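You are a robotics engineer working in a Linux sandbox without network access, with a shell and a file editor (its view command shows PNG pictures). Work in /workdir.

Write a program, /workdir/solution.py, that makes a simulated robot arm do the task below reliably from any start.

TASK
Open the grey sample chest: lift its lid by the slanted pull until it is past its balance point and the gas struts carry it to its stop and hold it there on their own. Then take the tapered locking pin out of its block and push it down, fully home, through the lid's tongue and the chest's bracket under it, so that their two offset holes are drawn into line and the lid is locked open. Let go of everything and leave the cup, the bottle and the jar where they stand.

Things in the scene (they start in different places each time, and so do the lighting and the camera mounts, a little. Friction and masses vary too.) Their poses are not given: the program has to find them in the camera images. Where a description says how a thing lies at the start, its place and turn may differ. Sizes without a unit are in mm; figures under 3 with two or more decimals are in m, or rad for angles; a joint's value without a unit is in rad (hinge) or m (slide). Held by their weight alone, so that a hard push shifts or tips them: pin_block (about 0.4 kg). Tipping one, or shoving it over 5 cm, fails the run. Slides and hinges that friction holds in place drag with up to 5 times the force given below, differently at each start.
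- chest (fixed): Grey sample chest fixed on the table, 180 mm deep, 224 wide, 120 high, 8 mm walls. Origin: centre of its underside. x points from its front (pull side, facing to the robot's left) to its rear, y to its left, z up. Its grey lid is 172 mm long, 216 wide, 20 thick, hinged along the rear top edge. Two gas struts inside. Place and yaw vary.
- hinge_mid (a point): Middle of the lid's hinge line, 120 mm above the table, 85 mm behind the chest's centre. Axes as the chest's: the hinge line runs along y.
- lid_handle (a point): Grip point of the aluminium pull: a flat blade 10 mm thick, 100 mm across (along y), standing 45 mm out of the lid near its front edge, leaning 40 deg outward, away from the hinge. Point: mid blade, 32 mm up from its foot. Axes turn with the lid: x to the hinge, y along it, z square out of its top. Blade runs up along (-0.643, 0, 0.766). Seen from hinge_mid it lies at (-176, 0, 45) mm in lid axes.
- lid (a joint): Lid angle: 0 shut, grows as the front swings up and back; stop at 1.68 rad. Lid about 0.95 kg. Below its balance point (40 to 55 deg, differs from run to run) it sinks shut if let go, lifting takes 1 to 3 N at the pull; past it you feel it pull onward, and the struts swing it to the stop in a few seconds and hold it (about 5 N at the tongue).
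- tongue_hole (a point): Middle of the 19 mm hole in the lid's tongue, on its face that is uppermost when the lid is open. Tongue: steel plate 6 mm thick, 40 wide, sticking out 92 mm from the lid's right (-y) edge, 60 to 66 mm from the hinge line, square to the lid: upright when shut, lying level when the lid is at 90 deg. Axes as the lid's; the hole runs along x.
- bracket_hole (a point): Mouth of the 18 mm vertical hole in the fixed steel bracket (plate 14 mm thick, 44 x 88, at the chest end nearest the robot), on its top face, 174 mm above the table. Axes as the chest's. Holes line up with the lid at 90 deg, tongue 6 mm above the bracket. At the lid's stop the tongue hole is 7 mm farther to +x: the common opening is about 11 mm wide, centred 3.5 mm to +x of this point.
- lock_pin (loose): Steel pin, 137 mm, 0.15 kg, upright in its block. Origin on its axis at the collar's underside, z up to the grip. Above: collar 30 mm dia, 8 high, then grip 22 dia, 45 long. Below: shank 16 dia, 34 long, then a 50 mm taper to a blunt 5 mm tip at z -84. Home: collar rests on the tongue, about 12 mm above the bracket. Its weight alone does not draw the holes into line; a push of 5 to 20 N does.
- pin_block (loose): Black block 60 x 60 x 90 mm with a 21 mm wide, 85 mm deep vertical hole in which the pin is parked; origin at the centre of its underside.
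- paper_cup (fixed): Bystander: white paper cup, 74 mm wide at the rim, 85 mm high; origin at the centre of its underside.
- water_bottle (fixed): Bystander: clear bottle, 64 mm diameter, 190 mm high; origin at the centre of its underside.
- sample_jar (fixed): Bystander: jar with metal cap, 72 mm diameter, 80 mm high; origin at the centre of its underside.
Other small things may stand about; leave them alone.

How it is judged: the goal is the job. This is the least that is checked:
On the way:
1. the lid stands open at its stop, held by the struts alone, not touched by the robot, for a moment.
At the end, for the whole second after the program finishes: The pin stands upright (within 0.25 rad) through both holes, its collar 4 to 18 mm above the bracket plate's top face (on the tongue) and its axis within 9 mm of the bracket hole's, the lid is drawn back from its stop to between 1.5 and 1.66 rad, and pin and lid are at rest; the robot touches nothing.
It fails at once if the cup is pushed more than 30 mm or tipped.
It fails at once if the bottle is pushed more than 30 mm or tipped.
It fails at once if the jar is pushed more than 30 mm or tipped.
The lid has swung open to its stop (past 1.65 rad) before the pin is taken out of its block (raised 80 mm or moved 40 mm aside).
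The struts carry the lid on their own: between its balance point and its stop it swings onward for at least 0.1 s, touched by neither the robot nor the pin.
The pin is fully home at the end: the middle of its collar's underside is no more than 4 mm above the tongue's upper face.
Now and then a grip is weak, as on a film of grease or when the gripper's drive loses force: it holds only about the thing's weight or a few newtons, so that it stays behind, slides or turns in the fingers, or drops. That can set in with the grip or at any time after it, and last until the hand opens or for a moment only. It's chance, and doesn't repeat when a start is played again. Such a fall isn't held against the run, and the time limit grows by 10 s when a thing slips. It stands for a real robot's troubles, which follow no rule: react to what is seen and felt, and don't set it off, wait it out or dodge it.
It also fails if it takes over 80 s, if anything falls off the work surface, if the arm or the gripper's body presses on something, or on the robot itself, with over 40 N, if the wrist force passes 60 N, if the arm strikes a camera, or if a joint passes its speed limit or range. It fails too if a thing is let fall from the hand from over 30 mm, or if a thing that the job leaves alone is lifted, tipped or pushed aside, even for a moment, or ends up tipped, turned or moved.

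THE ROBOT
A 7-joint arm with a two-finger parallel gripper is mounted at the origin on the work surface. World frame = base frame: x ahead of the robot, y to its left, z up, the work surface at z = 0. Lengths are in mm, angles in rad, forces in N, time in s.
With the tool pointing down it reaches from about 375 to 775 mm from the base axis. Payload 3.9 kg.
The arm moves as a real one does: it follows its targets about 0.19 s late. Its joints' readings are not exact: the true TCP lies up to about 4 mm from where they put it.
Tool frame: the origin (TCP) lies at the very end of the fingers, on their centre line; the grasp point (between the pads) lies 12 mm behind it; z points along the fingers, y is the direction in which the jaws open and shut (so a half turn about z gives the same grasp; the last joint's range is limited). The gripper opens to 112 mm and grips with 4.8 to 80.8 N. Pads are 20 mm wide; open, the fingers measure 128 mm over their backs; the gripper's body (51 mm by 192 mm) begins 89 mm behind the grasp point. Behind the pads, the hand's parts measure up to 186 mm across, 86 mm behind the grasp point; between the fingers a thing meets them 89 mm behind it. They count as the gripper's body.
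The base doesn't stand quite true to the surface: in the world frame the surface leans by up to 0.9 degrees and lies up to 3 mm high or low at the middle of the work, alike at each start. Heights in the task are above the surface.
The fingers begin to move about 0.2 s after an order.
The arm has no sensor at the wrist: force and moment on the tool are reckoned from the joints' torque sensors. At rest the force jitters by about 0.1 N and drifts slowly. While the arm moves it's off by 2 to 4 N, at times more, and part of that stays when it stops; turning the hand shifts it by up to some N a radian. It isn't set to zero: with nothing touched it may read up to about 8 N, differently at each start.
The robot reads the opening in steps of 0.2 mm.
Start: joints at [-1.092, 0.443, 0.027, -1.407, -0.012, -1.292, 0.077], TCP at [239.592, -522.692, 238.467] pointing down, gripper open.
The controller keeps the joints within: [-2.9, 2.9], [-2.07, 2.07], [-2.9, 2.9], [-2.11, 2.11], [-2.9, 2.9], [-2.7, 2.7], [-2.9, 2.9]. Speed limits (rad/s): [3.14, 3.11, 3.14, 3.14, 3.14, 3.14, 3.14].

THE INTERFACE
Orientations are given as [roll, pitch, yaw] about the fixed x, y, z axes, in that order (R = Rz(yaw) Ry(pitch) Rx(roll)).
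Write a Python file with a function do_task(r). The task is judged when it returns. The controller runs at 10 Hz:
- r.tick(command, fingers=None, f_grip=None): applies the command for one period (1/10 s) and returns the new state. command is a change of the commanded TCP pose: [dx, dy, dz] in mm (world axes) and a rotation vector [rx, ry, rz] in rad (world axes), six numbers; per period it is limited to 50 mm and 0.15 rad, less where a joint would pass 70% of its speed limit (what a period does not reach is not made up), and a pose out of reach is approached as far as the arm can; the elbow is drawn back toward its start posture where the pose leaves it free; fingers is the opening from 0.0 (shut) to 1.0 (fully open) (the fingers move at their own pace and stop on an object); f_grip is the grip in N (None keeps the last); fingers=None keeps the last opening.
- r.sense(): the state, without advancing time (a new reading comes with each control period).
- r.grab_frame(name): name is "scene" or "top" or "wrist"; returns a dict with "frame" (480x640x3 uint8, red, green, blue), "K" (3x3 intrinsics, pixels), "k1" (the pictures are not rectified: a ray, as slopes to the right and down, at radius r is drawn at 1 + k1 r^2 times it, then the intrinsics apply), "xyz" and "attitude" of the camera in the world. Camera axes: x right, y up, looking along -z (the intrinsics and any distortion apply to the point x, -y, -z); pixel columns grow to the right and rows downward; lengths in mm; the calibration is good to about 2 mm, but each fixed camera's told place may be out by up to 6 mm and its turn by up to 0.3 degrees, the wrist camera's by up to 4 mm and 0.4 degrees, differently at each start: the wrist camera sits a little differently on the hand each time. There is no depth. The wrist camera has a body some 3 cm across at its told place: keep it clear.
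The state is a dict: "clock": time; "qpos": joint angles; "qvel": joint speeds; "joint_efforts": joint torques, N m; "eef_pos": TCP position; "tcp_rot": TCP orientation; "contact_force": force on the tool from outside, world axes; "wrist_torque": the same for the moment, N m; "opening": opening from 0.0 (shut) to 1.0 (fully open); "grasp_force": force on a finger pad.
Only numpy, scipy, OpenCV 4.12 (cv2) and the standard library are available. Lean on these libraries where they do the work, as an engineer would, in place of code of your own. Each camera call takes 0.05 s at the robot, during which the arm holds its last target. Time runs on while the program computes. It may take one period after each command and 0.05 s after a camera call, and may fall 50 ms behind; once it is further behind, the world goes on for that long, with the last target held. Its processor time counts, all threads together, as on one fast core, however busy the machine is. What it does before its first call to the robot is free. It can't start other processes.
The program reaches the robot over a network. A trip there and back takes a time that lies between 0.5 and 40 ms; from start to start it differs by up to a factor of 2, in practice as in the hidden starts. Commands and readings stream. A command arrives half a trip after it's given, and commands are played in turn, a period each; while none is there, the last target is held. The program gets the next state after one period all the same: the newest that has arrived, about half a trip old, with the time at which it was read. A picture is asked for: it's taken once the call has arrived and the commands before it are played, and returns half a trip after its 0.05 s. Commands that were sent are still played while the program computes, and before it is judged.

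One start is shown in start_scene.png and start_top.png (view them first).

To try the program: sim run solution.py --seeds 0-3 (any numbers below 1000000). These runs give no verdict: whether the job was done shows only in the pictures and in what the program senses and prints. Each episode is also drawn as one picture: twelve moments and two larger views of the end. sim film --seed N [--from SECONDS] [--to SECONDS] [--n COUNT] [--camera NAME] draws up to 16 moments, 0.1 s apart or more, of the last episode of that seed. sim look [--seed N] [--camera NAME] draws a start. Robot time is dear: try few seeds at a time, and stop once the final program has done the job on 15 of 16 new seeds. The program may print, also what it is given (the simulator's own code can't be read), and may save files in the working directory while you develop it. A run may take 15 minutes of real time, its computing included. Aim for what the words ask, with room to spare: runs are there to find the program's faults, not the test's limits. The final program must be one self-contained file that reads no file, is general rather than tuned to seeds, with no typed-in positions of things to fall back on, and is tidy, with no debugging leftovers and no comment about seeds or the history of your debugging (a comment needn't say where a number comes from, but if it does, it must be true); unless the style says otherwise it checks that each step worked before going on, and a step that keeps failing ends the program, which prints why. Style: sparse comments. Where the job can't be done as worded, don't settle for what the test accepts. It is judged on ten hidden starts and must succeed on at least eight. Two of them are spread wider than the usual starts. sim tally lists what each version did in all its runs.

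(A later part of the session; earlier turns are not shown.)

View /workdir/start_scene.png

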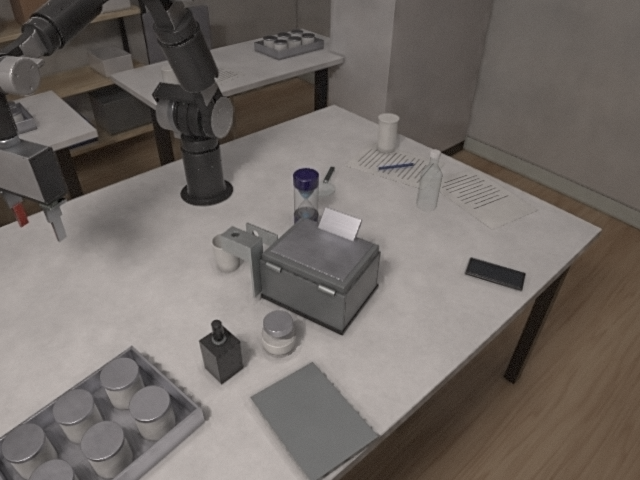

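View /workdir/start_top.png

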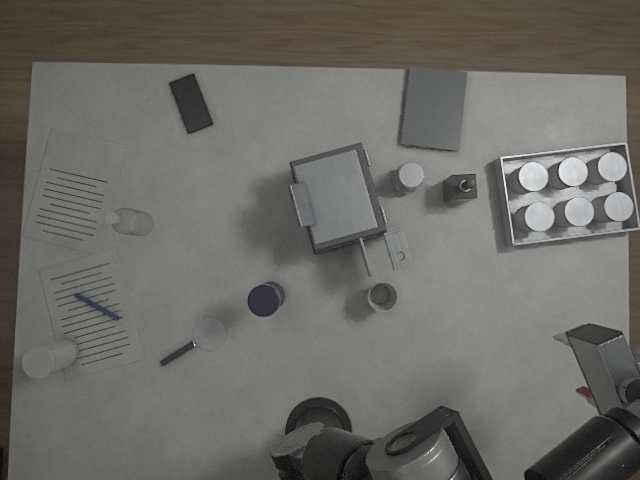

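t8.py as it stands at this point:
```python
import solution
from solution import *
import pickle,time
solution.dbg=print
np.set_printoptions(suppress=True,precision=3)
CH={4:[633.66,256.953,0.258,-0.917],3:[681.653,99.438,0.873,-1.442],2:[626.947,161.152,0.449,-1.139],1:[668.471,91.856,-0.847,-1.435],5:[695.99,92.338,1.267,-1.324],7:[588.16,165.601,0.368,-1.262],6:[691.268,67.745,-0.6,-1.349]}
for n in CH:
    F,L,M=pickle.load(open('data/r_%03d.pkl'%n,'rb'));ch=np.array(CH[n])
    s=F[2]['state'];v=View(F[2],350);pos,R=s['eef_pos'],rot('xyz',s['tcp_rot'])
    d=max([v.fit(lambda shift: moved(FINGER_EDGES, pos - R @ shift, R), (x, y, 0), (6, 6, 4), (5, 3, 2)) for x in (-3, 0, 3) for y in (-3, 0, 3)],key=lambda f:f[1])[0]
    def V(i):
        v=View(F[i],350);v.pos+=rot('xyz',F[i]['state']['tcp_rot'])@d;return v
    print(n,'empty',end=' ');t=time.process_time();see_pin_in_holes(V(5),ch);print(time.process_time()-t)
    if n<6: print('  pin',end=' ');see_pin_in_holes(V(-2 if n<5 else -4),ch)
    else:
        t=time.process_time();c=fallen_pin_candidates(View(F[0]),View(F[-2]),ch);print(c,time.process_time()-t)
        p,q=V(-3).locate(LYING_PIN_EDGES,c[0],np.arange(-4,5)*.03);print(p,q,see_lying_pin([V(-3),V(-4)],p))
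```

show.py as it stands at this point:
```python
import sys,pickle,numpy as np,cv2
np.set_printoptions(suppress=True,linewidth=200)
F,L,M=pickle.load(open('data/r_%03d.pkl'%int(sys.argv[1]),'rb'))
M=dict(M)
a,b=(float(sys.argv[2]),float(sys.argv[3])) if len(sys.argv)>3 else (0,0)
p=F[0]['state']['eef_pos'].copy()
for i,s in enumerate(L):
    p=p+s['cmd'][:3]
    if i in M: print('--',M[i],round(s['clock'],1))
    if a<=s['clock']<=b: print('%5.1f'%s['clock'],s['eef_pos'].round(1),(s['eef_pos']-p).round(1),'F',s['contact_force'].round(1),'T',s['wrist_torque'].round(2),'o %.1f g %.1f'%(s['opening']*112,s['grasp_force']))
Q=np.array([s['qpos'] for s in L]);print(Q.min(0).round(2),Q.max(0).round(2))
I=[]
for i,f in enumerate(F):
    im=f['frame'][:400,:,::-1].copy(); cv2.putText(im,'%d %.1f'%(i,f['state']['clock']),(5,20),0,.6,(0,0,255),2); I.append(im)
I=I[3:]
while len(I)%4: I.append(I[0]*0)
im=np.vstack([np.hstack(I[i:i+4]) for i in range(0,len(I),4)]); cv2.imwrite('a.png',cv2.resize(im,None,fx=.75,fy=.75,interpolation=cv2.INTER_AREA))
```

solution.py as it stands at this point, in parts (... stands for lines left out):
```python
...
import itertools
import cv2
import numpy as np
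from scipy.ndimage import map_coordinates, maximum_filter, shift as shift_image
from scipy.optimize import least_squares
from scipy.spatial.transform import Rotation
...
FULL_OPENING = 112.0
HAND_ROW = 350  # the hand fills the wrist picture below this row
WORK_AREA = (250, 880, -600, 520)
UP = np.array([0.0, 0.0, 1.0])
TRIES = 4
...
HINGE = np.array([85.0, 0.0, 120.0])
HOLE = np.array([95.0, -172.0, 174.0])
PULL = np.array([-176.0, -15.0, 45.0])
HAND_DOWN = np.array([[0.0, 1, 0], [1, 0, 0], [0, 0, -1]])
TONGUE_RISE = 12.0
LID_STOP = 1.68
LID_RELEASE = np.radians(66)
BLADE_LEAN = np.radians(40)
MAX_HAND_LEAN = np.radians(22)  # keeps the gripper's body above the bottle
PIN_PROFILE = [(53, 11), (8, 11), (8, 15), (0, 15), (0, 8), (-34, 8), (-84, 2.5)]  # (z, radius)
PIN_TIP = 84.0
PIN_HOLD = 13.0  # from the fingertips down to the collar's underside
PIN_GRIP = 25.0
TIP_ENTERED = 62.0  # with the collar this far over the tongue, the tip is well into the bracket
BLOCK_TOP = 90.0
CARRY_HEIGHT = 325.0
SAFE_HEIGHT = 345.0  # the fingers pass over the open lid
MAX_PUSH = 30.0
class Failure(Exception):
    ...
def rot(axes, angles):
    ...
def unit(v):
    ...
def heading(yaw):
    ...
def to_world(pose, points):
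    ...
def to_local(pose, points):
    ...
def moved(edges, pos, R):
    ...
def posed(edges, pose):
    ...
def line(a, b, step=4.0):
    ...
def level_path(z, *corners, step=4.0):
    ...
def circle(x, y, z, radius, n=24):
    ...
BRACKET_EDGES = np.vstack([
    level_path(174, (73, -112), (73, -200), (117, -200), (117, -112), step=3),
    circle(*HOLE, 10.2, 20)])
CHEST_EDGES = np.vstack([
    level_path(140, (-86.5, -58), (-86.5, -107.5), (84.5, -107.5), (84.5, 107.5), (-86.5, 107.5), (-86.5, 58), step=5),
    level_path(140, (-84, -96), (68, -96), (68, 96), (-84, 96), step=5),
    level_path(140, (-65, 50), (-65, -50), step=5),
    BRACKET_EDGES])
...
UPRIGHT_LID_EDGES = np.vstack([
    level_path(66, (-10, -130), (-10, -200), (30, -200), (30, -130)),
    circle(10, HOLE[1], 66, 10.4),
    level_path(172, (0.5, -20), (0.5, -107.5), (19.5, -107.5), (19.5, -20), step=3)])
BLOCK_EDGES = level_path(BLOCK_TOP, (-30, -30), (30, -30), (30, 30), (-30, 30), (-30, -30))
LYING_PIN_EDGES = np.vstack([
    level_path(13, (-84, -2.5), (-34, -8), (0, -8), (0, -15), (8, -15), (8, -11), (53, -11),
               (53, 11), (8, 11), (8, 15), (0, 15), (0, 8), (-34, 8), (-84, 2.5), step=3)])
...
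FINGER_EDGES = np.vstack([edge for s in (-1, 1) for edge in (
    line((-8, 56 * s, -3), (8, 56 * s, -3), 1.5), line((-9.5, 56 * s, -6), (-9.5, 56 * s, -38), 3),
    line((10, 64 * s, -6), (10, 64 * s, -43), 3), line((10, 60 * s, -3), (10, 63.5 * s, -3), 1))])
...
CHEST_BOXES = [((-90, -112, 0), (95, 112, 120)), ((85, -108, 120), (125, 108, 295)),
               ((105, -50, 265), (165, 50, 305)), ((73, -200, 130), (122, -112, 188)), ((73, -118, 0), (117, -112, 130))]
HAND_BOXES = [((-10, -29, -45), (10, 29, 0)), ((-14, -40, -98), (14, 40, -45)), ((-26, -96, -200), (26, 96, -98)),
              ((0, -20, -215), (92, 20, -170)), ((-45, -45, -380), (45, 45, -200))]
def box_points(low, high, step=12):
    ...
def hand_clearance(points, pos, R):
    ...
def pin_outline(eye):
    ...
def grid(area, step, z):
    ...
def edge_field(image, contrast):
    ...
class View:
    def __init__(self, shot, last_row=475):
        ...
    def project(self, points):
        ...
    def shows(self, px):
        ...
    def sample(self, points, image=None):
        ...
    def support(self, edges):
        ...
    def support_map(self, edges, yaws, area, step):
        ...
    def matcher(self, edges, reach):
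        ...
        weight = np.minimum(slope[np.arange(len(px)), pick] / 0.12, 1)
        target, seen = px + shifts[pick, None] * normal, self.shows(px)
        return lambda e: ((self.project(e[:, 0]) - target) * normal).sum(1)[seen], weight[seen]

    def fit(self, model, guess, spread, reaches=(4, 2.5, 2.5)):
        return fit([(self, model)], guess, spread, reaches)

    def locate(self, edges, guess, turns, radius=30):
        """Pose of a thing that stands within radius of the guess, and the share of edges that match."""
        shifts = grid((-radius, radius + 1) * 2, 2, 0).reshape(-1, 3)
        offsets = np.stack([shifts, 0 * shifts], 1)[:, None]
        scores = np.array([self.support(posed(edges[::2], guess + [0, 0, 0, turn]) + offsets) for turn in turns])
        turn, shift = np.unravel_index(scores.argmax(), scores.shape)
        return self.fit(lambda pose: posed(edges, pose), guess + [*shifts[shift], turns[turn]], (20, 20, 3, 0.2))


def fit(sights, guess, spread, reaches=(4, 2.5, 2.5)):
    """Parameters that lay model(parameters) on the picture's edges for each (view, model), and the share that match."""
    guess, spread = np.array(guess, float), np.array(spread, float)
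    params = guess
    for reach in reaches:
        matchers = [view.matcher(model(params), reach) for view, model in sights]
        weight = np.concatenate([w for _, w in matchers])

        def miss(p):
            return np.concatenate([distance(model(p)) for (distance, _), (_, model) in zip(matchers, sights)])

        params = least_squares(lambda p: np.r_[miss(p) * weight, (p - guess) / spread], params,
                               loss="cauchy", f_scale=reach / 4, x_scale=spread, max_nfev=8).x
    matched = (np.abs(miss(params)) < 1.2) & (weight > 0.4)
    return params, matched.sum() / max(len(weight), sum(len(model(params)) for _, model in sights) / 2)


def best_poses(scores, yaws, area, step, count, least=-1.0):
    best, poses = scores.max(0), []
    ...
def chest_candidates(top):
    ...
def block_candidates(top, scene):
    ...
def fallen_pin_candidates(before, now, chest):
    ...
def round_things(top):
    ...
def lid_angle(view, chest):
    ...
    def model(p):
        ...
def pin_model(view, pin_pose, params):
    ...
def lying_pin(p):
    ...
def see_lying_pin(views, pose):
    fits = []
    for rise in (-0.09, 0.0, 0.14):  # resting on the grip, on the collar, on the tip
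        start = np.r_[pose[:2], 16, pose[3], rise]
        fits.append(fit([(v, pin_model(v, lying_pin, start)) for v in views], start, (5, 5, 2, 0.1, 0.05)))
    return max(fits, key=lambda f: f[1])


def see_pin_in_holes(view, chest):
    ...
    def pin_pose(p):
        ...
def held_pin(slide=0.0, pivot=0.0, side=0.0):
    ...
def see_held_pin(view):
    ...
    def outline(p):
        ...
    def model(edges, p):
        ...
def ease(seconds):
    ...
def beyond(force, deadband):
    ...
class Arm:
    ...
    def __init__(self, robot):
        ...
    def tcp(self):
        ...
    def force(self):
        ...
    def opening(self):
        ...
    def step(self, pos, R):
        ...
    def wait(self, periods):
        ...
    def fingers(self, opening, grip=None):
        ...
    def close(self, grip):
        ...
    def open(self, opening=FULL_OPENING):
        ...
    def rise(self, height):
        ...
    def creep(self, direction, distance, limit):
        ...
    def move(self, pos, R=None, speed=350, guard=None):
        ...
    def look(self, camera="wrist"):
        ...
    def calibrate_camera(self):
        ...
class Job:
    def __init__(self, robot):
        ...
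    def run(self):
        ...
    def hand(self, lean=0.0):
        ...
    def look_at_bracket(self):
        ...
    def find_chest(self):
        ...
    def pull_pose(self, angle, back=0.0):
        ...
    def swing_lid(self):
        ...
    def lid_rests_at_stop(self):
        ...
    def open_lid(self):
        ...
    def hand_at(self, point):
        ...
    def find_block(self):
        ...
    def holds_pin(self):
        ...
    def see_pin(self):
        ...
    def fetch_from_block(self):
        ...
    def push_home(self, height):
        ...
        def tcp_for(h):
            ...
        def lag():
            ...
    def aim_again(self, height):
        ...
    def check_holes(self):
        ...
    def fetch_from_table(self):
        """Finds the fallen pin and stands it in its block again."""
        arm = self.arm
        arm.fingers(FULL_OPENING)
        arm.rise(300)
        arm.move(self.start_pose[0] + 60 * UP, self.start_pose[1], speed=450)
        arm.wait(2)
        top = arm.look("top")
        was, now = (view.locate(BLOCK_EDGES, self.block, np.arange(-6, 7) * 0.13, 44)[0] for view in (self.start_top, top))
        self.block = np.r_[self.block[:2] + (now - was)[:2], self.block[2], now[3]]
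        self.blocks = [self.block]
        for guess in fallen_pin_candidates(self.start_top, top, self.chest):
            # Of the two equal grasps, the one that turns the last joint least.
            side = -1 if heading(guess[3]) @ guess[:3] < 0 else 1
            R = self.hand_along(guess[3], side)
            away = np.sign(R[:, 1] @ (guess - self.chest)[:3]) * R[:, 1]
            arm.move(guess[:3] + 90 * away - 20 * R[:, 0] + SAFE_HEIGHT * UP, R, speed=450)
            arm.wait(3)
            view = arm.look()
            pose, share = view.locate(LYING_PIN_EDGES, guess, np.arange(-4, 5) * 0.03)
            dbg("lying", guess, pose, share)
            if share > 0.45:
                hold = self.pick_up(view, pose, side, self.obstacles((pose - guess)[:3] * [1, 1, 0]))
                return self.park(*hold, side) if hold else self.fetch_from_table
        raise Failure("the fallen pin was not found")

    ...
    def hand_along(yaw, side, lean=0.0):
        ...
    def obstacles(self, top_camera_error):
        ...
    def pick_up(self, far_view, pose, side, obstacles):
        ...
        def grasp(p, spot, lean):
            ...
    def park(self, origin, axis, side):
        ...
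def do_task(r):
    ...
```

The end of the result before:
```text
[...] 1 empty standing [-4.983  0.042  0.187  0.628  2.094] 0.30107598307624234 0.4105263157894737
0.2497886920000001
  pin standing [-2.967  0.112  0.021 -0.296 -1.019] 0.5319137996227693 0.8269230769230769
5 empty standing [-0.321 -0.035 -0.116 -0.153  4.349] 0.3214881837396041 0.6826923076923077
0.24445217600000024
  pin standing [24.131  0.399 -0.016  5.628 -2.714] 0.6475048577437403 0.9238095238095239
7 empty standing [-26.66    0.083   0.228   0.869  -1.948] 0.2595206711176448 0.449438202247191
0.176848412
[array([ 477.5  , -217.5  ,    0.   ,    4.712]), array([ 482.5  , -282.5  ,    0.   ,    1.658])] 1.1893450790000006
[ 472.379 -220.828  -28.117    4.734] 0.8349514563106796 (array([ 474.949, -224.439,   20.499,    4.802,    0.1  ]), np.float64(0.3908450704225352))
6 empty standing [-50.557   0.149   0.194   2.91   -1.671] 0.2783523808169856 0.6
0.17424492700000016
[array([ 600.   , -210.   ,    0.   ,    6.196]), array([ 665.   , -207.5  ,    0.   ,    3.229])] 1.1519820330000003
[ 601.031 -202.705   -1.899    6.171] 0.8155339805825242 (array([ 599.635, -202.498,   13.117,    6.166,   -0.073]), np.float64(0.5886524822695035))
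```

```bash
cd /workdir; python3 - <<'E'
s=open('solution.py').read()
def rep(a,b):
    global s
    assert s.count(a)==1,(s.count(a),a); s=s.replace(a,b)
rep('''        params = least_squares(lambda p: np.r_[miss(p) * weight, (p - guess) / spread], params,
                               loss="cauchy", f_scale=reach / 4, x_scale=spread, max_nfev=8).x
''','''        def residuals(p):
            r = miss(p) * weight / (reach / 4)
            return np.r_[reach / 4 * np.sign(r) * np.sqrt(np.log1p(r * r)), (p - guess) / spread]

        params = least_squares(residuals, params, x_scale=spread, max_nfev=10).x
''')
rep("def locate(self, edges, guess, turns, radius=30):","def locate(self, edges, guess, turns, radius=30, height_spread=2.0):")
rep("(20, 20, 3, 0.2))","(20, 20, height_spread, 0.2))")
rep("np.arange(-4, 5) * 0.03)","np.arange(-4, 5) * 0.03, height_spread=0.1)")
rep("np.arange(-6, 7) * 0.13, 44)[0] for view in (self.start_top, top))","np.arange(-6, 7) * 0.13, 44, 0.1)[0]\n                    for view in (self.start_top, top))")
rep("(5, 5, 2, 0.1, 0.05)","(5, 5, 1, 0.1, 0.05)")
open('solution.py','w').write(s)
E
python3 t8.py | grep -v '^0\.'
cat > inj.py <<'E'

import os
_tick0=_Rec.tick; _I=dict(n=None,delay=int(LO+(HI-LO)*os.urandom(1)[0]/256))
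def _tick(s,c,**k):
    if _I['n'] is None and k.get('f_grip')==PIN_GRIP and s.st['grasp_force']>15: _I['n']=0
    if _I['n'] is not None:
        _I['n']+=1
        if _I['n']==_I['delay']: print('INJECT',_I['delay'],s.st['clock'])
        if 0<=_I['n']-_I['delay']<3: k=dict(k,fingers=24/112)
    return _tick0(s,c,**k)
_Rec.tick=_tick
E
(cat solution.py rec.py; echo "LO,HI=25,36"; cat inj.py) > dev.py; sim run dev.py --seeds 6-9
```

```text
4 empty standing [-0.469 -0.031 -0.009  0.214  1.062] 0.342766982253873 0.5961538461538461
  pin standing [ 1.483  0.15   0.04   0.477 -0.621] 0.5237891744527187 0.7961165048543689
3 empty standing [10.259 -0.015  0.042 -0.023  0.176] 0.27621358760496045 0.49514563106796117
  pin standing [ 1.633  0.077  0.046 -0.655 -1.056] 0.46345406993510463 0.8446601941747572
2 empty standing [-2.693  0.055  0.216 -0.164  1.274] 0.2595048609589006 0.3368421052631579
  pin standing [-4.685  0.087 -0.003  1.203 -0.236] 0.5663213172965577 0.7766990291262136
1 empty standing [-3.665  0.048  0.203  0.188  1.557] 0.3043393242930442 0.3894736842105263
  pin standing [-3.105  0.109  0.022 -0.353 -0.982] 0.5225509312914622 0.7980769230769231
5 empty standing [-0.152 -0.033 -0.062 -0.32   0.67 ] 0.3214901197561123 0.6153846153846154
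  pin standing [29.796  0.402 -0.014  2.325 -1.224] 0.647164967554092 0.8666666666666667
7 empty standing [-4.57   0.056  0.206 -0.187 -1.326] 0.2602620100096451 0.34831460674157305
[array([ 477.5  , -217.5  ,    0.   ,    4.712]), array([ 482.5  , -282.5  ,    0.   ,    1.658])] 1.1818618190000003
[ 477.503 -214.728   -2.06     4.738] 0.7669902912621359 (array([ 478.012, -210.691,   15.291,    4.716,   -0.053]), np.float64(0.44366197183098594))
6 empty standing [-4.83   0.056  0.203 -0.491 -1.303] 0.27831386117425866 0.36666666666666664
[array([ 600.   , -210.   ,    0.   ,    6.196]), array([ 665.   , -207.5  ,    0.   ,    3.229])] 1.1801230369999995
[ 600.927 -202.663   -0.546    6.171] 0.7864077669902912 (array([ 599.494, -202.38 ,   15.252,    6.165,   -0.077]), np.float64(0.5851063829787234))
seed 6: ran (36.63 s, 3.52 s of it while the program computed)
  peaks (forces smoothed over 0.04 s; joint_speed as a share of its limit): {'wrist_N': 12.91, 'joint_speed': 0.34}
  printed:
    4.6 chest [588.2   165.625   0.35   -1.262] [588.096 165.523   0.35   -1.262] 0.86 [-0.287 -1.14   4.066]
    16.0 lid 1.685
    16.4 lid 1.684
    19.8 block [ 526.12  -312.642    2.294    1.221] 1.0
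    23.6 gripped [ 3.044 -0.022  0.236] 3.955
    INJECT 27 25.3333
    26.8 hold [-0. -0.  0.] 0.474
    the pin is lost from the fingers
    28.4 standing [-4.861  0.056  0.226  0.161  1.078] 0.269 0.351
    28.4 final 1.682
    the pin is not in the holes
    35.0 lying [467.5   -95.      0.      1.745] [475.171 -84.365  -0.001   1.871] 0.825
    35.0 room [0. 0. 0. 0. 0. 0.]
    Giving up: the fallen pin lies too close to other things to be gripped
    data/r_008.pkl
seed 7: ran (36.89 s, 3.52 s of it while the program computed)
  peaks (forces smoothed over 0.04 s; joint_speed as a share of its limit): {'wrist_N': 13.62, 'joint_speed': 0.35}
  printed:
    4.5 chest [691.411  67.781  -0.396  -1.349] [691.815  67.88   -0.396  -1.349] 0.761 [-0.189  0.865  2.068]
    15.7 lid 1.682
    16.2 lid 1.682
    19.3 block [ 489.072 -317.713    2.224    0.268] 1.0
    23.1 gripped [ 2.271 -0.034 -0.082] 0.58
    INJECT 25 24.6917
    26.2 hold [2.124 0.007 0.138] 0.474
    the pin is lost from the fingers
    27.8 standing [-4.683  0.06   0.2   -0.447 -1.385] 0.27 0.367
    27.8 final 1.681
    the pin is not in the holes
    35.2 lying [ 422.5   -192.5      0.       1.047] [ 424.403 -189.968   -0.       1.003] 0.718
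    35.2 room [0. 0. 0. 0. 0. 0.]
    Giving up: the fallen pin lies too close to other things to be gripped
    data/r_009.pkl
seed 8: stopped at 80.00 s: out of time (80.0 s, 3.81 s of it while the program computed)
  peaks (forces smoothed over 0.04 s; joint_speed as a share of its limit): {'wrist_N': 22.42, 'joint_speed': 0.69}
  printed:
    5.5 chest [652.314 249.477  -0.862  -1.019] [652.163 249.366  -0.862  -1.019] 0.721 [0.411 1.266 1.988]
    16.7 lid 1.673
    17.2 lid 1.682
    17.6 lid 1.672
    18.1 lid 1.672
    21.9 block [ 559.897 -362.704    1.774    1.498] 1.0
    25.6 gripped [ 0.676 -0.037  0.252] 3.532
    INJECT 26 27.2667
    29.3 hold [33.494 -0.052 -0.326] 0.474
    the pin is lost from the fingers
    30.8 standing [-4.963  0.07   0.228 -0.685  0.552] 0.345 0.37
    30.8 final 1.682
    the pin is not in the holes
    37.3 lying [ 572.5   -205.       0.       1.745] [ 568.156 -194.373   -0.003    1.679] 0.66
    37.3 room [8.   7.11 8.   8.   8.   8.  ]
    40.2 lying2 [ 569.002 -196.903   15.196    1.704    0.034] 0.712
    44.8 picked [ 564.934 -166.258    4.588] 21.311
    60.2 block [ 559.408 -364.439    3.207    1.498] 1.0
    64.0 gripped [37.817 -0.191 -0.167] 11.089
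    the pin slid in the fingers
    65.6 block [ 555.449 -355.571    2.735    1.493] 1.0
    69.4 gripped [34.893 -0.027  0.514] 37.66
    the pin slid in the fingers
    71.0 block [ 551.249 -347.17     2.537    1.485] 1.0
    75.0 gripped [13.452 -0.114 -0.384] 35.918
    the pin slid in the fingers
    76.5 block [ 546.823 -337.782    2.482    1.474] 1.0
seed 9: ran (75.7 s, 3.1 s of it while the program computed)
  peaks (forces smoothed over 0.04 s; joint_speed as a share of its limit): {'wrist_N': 33.04, 'joint_speed': 0.45}
  printed:
    4.1 chest [551.388 -40.733   0.327  -1.019] [551.694 -40.337   0.327  -1.019] 0.8 [-0.661 -1.783  1.69 ]
    15.3 lid 1.685
    15.8 lid 1.685
    19.5 block [ 545.292 -318.169    2.668    0.847] 1.0
    23.2 gripped [-1.07  -0.047  0.027] 2.421
    INJECT 25 24.7583
    26.8 hold [35.576  0.132  0.032] 0.474
    the pin is lost from the fingers
    28.3 standing [ 0.345  0.057  0.223 -0.5    0.643] 0.319 0.333
    28.3 final 1.672
    the pin is not in the holes
    33.8 lying [ 415.   -392.5     0.      0.96] [ 412.269 -390.354   -0.003    0.967] 0.757
    33.8 room [3.459 7.896 0.    8.    8.    8.   ]
    36.6 lying2 [ 412.519 -391.823   15.555    0.959   -0.038] 0.594
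    41.3 picked [ 429.206 -367.655    4.798] 21.548
    55.5 block [ 547.618 -313.988    3.463    0.733] 1.0
    59.2 gripped [-3.747 -0.163 -0.014] 3.493
    62.8 hold [4.985 0.01  0.303] 21.311
    71.9 push 1.249 [-0.111 -0.359  0.   ] 3
    74.1 standing [ 4.104  0.124  0.052 -0.323 -1.391] 0.547 0.796
    74.1 final 1.633
    The lid is locked open.
    data/r_010.pkl
seed 6 drawn, picture: /workdir/pics/film_33_6.png
seed 7 drawn, picture: /workdir/pics/film_33_7.png
seed 8 drawn, picture: /workdir/pics/film_33_8.png
seed 9 drawn, picture: /workdir/pics/film_33_9.png
4 run
```

```bash
cd /workdir; sim film --seed 8 --from 44 --to 66 --n 16; sim film --seed 8 --from 48 --to 66 --n 12 --camera wrist; python3 -c "
import pickle,cv2,numpy as np
R=[]
for n in (8,9):
  F,L,M=pickle.load(open('data/r_%03d.pkl'%n,'rb'))
  R.append(np.hstack([F[i]['frame'][...,::-1] for i in (-2,-1)]))
cv2.imwrite('a.png',np.vstack(R))"; python3 show.py 10 40 60 | awk 'NR%3==0' | cut -c1-130; python3 -c "
import pickle,cv2,numpy as np
R=[]
for n in (8,9):
  F,L,M=pickle.load(open('data/r_%03d.pkl'%n,'rb'))
  R.append(np.hstack([F[i]['frame'][...,::-1] for i in (-2,-1)]))
cv2.imwrite('b.png',np.vstack(R))"
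```

View /workdir/b.png

```text
picture: /workdir/pics/part_0_8.png
picture: /workdir/pics/part_1_8.png
-- lid 16.0
-- hold 26.9
-- lying2 36.9
 40.3 [ 430.  -367.5    5.4] [ 0.2 -0.2  3. ] F [-3.1 -3.  -0.7] T [ 0.22 -0.12 -0.21] o 41.9 g 0.0
 40.6 [ 429.9 -367.6    4.7] [ 0.2 -0.3 -2.1] F [-3.9  3.1 21.4] T [ 1.06  0.5  -0.35] o 41.9 g 10.7
 40.9 [ 429.9 -367.5    4.7] [ 0.2 -0.2 -2.1] F [-2.9  2.5 20.4] T [ 0.92  0.29 -0.31] o 41.9 g 10.4
 41.2 [ 429.2 -367.6    4.8] [-0.5 -0.3 -2. ] F [-5.2 -1.9 16.8] T [ 0.21  0.6  -0.39] o 21.5 g 39.3
 41.4 [ 429.2 -367.6    4.8] [-0.6 -0.4 -4.6] F [-5.4 -2.  16.7] T [ 0.21  0.61 -0.4 ] o 21.5 g 39.3
 41.7 [ 425.1 -366.1   13.5] [ -4.7   1.2 -32.9] F [-3.5 -3.  -3.9] T [ 0.31 -0.05 -0.27] o 21.3 g 39.2
 42.0 [ 428.2 -368.1   66.8] [ -1.5  -0.9 -51.2] F [-3.6 -3.6 -3.7] T [ 0.29 -0.09 -0.25] o 21.3 g 39.2
 42.3 [ 428.9 -368.7  144.4] [ -0.9  -1.4 -60.8] F [-2.8 -2.9 -4.4] T [ 0.25  0.02 -0.22] o 21.3 g 39.2
 42.6 [ 429.3 -368.8  230.3] [ -0.4  -1.6 -54.2] F [-2.9 -2.8 -2.8] T [ 0.28 -0.09 -0.21] o 21.3 g 39.2
 42.9 [ 429.8 -367.7  301.1] [  0.1  -0.4 -33.7] F [-2.3 -2.7 -2.3] T [ 0.27 -0.08 -0.21] o 21.3 g 39.2
 43.2 [ 429.9 -367.3  338.6] [-1.6 -0.8 -6.5] F [-2.  -2.4 -3.4] T [ 0.21  0.05 -0.18] o 21.3 g 39.2
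 43.5 [ 437.2 -364.8  346.3] [-18.   -9.1   0.7] F [-3.5 -2.3 -3.7] T [ 0.23  0.01 -0.13] o 21.3 g 39.2
 43.8 [ 466.4 -351.6  352.3] [-29.4 -14.3   5.8] F [-3.6 -2.8 -1.5] T [ 0.27 -0.14 -0.07] o 21.3 g 39.2
 44.1 [ 507.  -333.3  353.3] [-25.9 -12.8   5.9] F [-0.4 -1.2 -3.1] T [ 0.07  0.05 -0.04] o 21.3 g 39.2
 44.4 [ 537.6 -319.5  353.6] [-10.1  -5.7   5.9] F [-0.5 -1.  -3.1] T [-0.   -0.    0.04] o 21.3 g 39.2
 44.7 [ 546.8 -314.3  349.9] [-1.2 -0.9  8. ] F [-0.4 -0.1 -2.9] T [-0.07  0.06  0.04] o 21.3 g 39.2
 45.0 [ 548.1 -312.9  338.2] [-0.5 -0.7 12.4] F [-1.3 -1.  -1.4] T [-0.08 -0.02  0.05] o 21.3 g 39.2
 45.3 [ 549.  -311.5  318.8] [-0.6 -0.9 16.3] F [ 0.1 -1.8 -1.3] T [-0.33  0.1  -0.09] o 21.3 g 39.2
 45.6 [ 551.4 -311.7  295.5] [ 0.8 -3.  18.8] F [-1.9 -2.1 -3.4] T [-0.72  0.19 -0.06] o 21.3 g 39.2
 45.9 [ 550.1 -309.6  270.4] [-1.5 -2.6 17.1] F [-0.7 -0.6 -4.5] T [-1.02  0.53 -0.03] o 21.3 g 39.2
 46.2 [ 550.7 -309.   249.3] [-1.6 -3.1 12.1] F [-2.5 -2.3 -2.8] T [-0.99  0.44 -0.16] o 21.3 g 39.2
 46.5 [ 551.6 -307.6  235.7] [-0.9 -2.1  4.3] F [-2.9 -2.6 -6.1] T [-0.83  0.67 -0.25] o 21.3 g 39.2
 46.8 [ 553.1 -306.   230.7] [ 0.6 -0.6 11. ] F [-2.4 -2.6 -5.3] T [-0.76  0.69 -0.23] o 21.3 g 39.2
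 47.1 [ 553.  -305.7  217.5] [ 0.5 -0.2  4. ] F [-1.2 -0.6 -4.8] T [-1.02  0.76 -0.08] o 21.3 g 39.2
 47.4 [ 552.7 -305.8  214.4] [ 0.2 -0.4  2.2] F [-0.3 -1.  -3. ] T [-1.04  0.72 -0.07] o 21.3 g 39.2
 47.7 [ 552.6 -305.8  211.7] [ 0.1 -0.4  3.1] F [-1.4 -1.7 -3.1] T [-0.98  0.67 -0.13] o 21.3 g 39.2
 48.0 [ 552.6 -305.8  208.1] [ 0.1 -0.3  3. ] F [-1.6 -2.2 -4.2] T [-0.88  0.7  -0.19] o 21.3 g 39.2
 48.3 [ 552.6 -305.8  204.5] [ 0.1 -0.4  3.1] F [-1.2 -1.8 -4.5] T [-0.91  0.73 -0.13] o 21.3 g 39.2
 48.6 [ 552.6 -305.8  200.9] [ 0.1 -0.4  3. ] F [-2.2 -1.4 -3.7] T [-0.98  0.62 -0.17] o 21.3 g 39.2
 48.9 [ 552.6 -305.8  197.3] [ 0.1 -0.3  3.1] F [-2.7 -2.8 -5.4] T [-0.79  0.66 -0.27] o 21.3 g 39.2
 49.2 [ 552.6 -305.8  193.9] [ 0.1 -0.4  5.1] F [-2.8 -2.3 -5.3] T [-0.81  0.66 -0.25] o 21.3 g 39.2
 49.5 [ 552.5 -305.8  185.1] [ 0.  -0.3 10.6] F [-3.5 -1.5 -5.2] T [-0.85  0.6  -0.25] o 21.3 g 39.2
 49.8 [ 552.1 -304.8  168.8] [-0.4  0.7 12.7] F [-3.  -1.5 -4.9] T [-0.91  0.61 -0.22] o 21.3 g 39.2
 50.1 [ 552.1 -305.1  150.8] [-0.4  0.3 11. ] F [-3.  -1.9 -3.7] T [-0.94  0.56 -0.24] o 21.3 g 39.2
 50.4 [ 552.4 -305.7  136.9] [-0.1 -0.3  5.9] F [-1.8 -2.3 -4.8] T [-0.88  0.71 -0.18] o 21.3 g 39.2
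 50.7 [ 552.8 -305.3  131.5] [0.3 0.1 1.1] F [-2.4 -0.7 -4.4] T [-1.    0.64 -0.15] o 21.3 g 39.2
 51.0 [ 552.7 -305.9  131.7] [ 0.2 -0.4  1.3] F [-2.4 -1.  -4.1] T [-0.65  0.54 -0.15] o 38.8 g 0.0
 51.3 [ 552.6 -306.6  131.5] [ 3.   3.9 -5.7] F [-2.5 -1.2 -4.3] T [-0.59  0.54 -0.18] o 55.9 g 0.0
 51.6 [ 546.3 -316.3  142.6] [  8.2  14.3 -22. ] F [-3.  -0.4 -3.7] T [-0.73  0.47 -0.19] o 55.9 g 0.0
 51.9 [ 534.8 -337.6  173.4] [  6.1   9.4 -13.4] F [-3.3 -1.4 -4.6] T [-0.56  0.5  -0.22] o 55.9 g 0.0
 52.2 [ 528.5 -347.8  187.9] [ 0.2 -0.2 -2.1] F [-2.5 -2.4 -3.9] T [-0.55  0.52 -0.23] o 55.9 g 0.0
 52.5 [ 526.6 -350.   191.8] [-3.6 -5.6 -5.1] F [-2.4 -1.8 -4.7] T [-0.63  0.55 -0.16] o 55.9 g 0.0
 52.8 [ 531.1 -343.   201.3] [-2.2 -4.1 -7.3] F [-1.9 -2.1 -3.1] T [-0.69  0.4  -0.14] o 55.9 g 0.0
 53.1 [ 535.8 -335.5  214.3] [-1.4 -3.3 -8.8] F [-1.5 -3.3 -3.2] T [-0.62  0.28 -0.16] o 55.9 g 0.0
 53.4 [ 539.9 -329.2  230.9] [-1.2 -4.  -7.1] F [-1.6 -2.6 -3.8] T [-0.63  0.19 -0.05] o 55.9 g 0.0
 53.7 [ 544.4 -321.8  245.6] [-0.2 -2.5 -5.3] F [ 0.4 -2.2 -1.4] T [-0.37  0.11 -0.1 ] o 55.9 g 0.0
 54.0 [ 547.9 -315.9  258.1] [ 1.  -0.7 -1.5] F [-1.4 -0.2 -0.1] T [-0.17 -0.07  0.14] o 55.9 g 0.0
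 54.3 [ 549.1 -313.2  264.1] [1.4 0.6 1.5] F [-2.6 -0.1 -0.5] T [-0.07 -0.08  0.25] o 55.9 g 0.0
 54.6 [ 547.5 -314.1  259.6] [ 1.8 -3.5 15.7] F [-0.3 -0.5 -0.4] T [-0.05  0.    0.02] o 61.8 g 0.0
 54.9 [ 544.6 -309.8  235.2] [ 2.7 -5.5 28.8] F [-0.9 -0.6 -1.1] T [-0.06 -0.02  0.08] o 98.5 g 0.0
 55.2 [ 541.1 -303.6  201.5] [ 1.2 -2.6 13.9] F [-1.2 -0.3 -2.1] T [-0.13  0.    0.11] o 112.0 g 0.0
 55.5 [ 540.  -301.5  189.1] [ 0.1 -0.5  1.5] F [ 0.6 -0.9 -1.2] T [-0.08  0.04 -0.07] o 112.0 g 0.0
 55.7 [ 539.2 -301.2  187. ] [-2.6  3.1  5.9] F [ 0.6 -0.2 -0.5] T [-0.05  0.04 -0.08] o 112.0 g 0.0
 56.0 [ 543.1 -307.6  174.3] [-4.   5.5 11.1] F [-1.1 -0.1 -1.6] T [-0.16 -0.01  0.11] o 81.9 g 0.0
 56.3 [ 547.  -313.7  162.3] [-0.6  0.3  4. ] F [-1.3 -1.9 -1.6] T [-0.08 -0.03  0.12] o 50.9 g 0.0
 56.6 [ 550.  -315.5  156.7] [ 2.4 -1.5 13. ] F [-1.3 -0.7 -1.7] T [-0.2  -0.04  0.14] o 50.0 g 0.0
 56.9 [ 548.3 -314.6  138.3] [ 0.7 -0.6 14.1] F [ 0.8 -0.9 -1.1] T [-0.06  0.05 -0.1 ] o 50.0 g 0.0
 57.2 [ 547.8 -314.3  119.5] [ 0.1 -0.3  9.9] F [-0.3 -1.4 -0.4] T [ 0.04 -0.   -0.01] o 50.0 g 0.0
 57.5 [ 547.7 -314.3  108.7] [ 0.  -0.3  2.2] F [-1.5 -1.1  0.1] T [ 0.08 -0.06  0.12] o 50.0 g 0.0
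 57.8 [ 547.3 -314.1  107. ] [-0.3 -0.1  0.5] F [-1.8 -0.9 -0.3] T [ 0.01 -0.05  0.15] o 50.0 g 0.0
 58.1 [ 546.4 -313.6  106.2] [-1.2  0.3 -0.3] F [-0.7 -1.4 -0.6] T [-0.01 -0.01  0.04] o 32.4 g 0.0
 58.5 [ 547.1 -314.   106.5] [-0.5 -0.  -2.2] F [-1.   0.4 -1.8] T [-0.04 -0.01  0.1 ] o 21.3 g 25.0
 58.8 [ 547.4 -314.   112. ] [ -0.2  -0.  -22. ] F [-1.2 -0.2 -4.7] T [-0.2   0.02  0.1 ] o 21.3 g 25.0
 59.1 [ 548.  -314.4  141.5] [ 0.4 -0.4 -9.9] F [-1.3 -1.8 -4.9] T [-0.26  0.03  0.09] o 21.3 g 25.0
 59.4 [ 547.8 -314.4  151.3] [ 0.1 -0.4 -2.7] F [-1.1 -0.1 -3.5] T [-0.19  0.01  0.11] o 21.3 g 25.0
 59.7 [ 547.4 -314.2  163.6] [ -0.2  -0.2 -25.4] F [-1.   0.2 -4.5] T [-0.22  0.01  0.1 ] o 21.3 g 25.0
 60.0 [ 546.8 -315.7  208.9] [ -0.8  -1.7 -39.8] F [-1.2 -0.4 -3.4] T [-0.14 -0.01  0.11] o 21.3 g 25.0
[-1.34  0.11 -0.23 -2.01 -0.55 -2.06 -0.92] [ 0.4   1.15  0.63 -0.69  0.87 -0.75  1.79]
```

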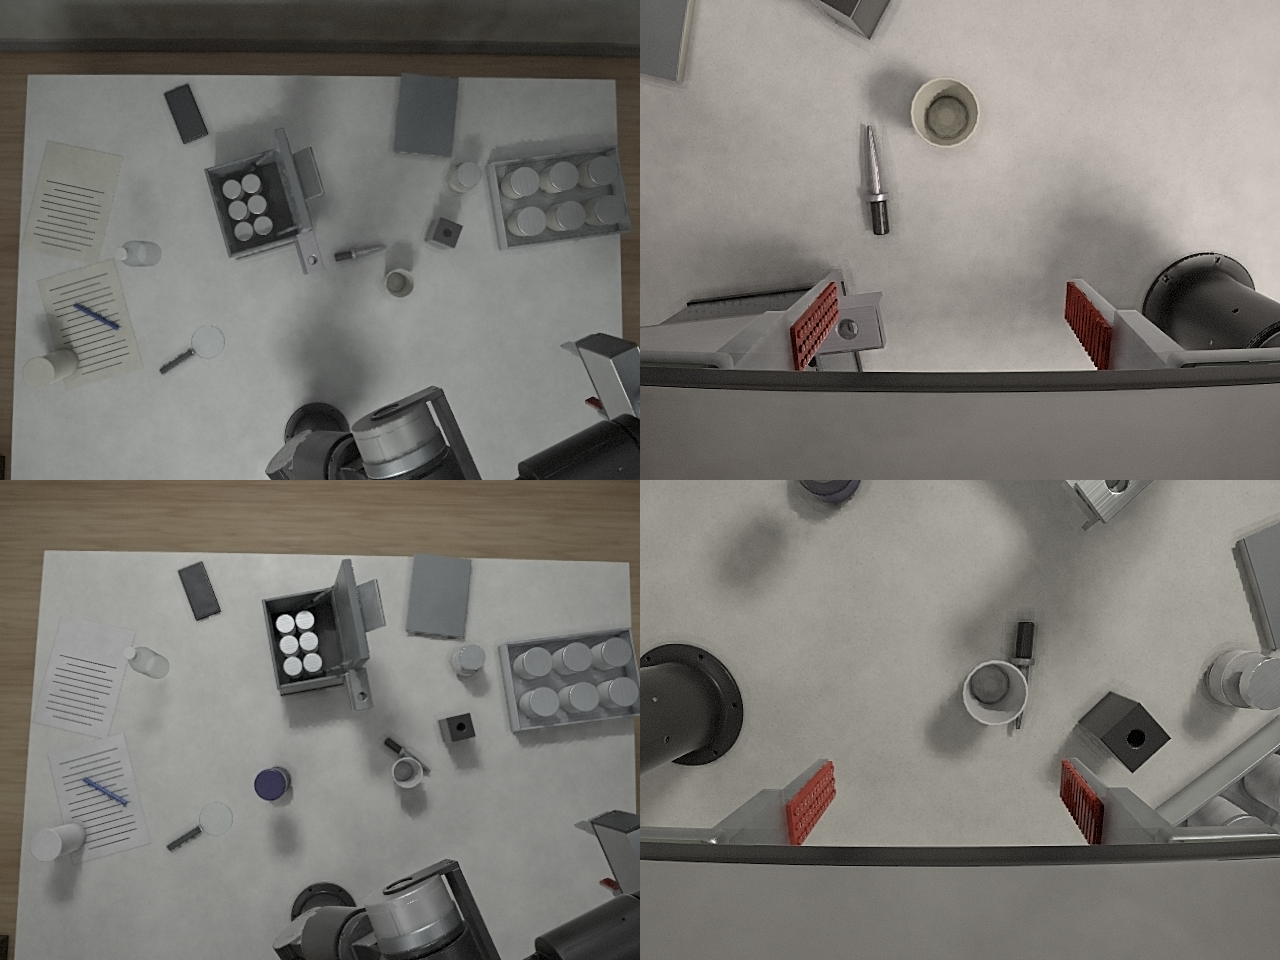

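View /workdir/pics/part_0_8.png

View /workdir/pics/part_1_8.png

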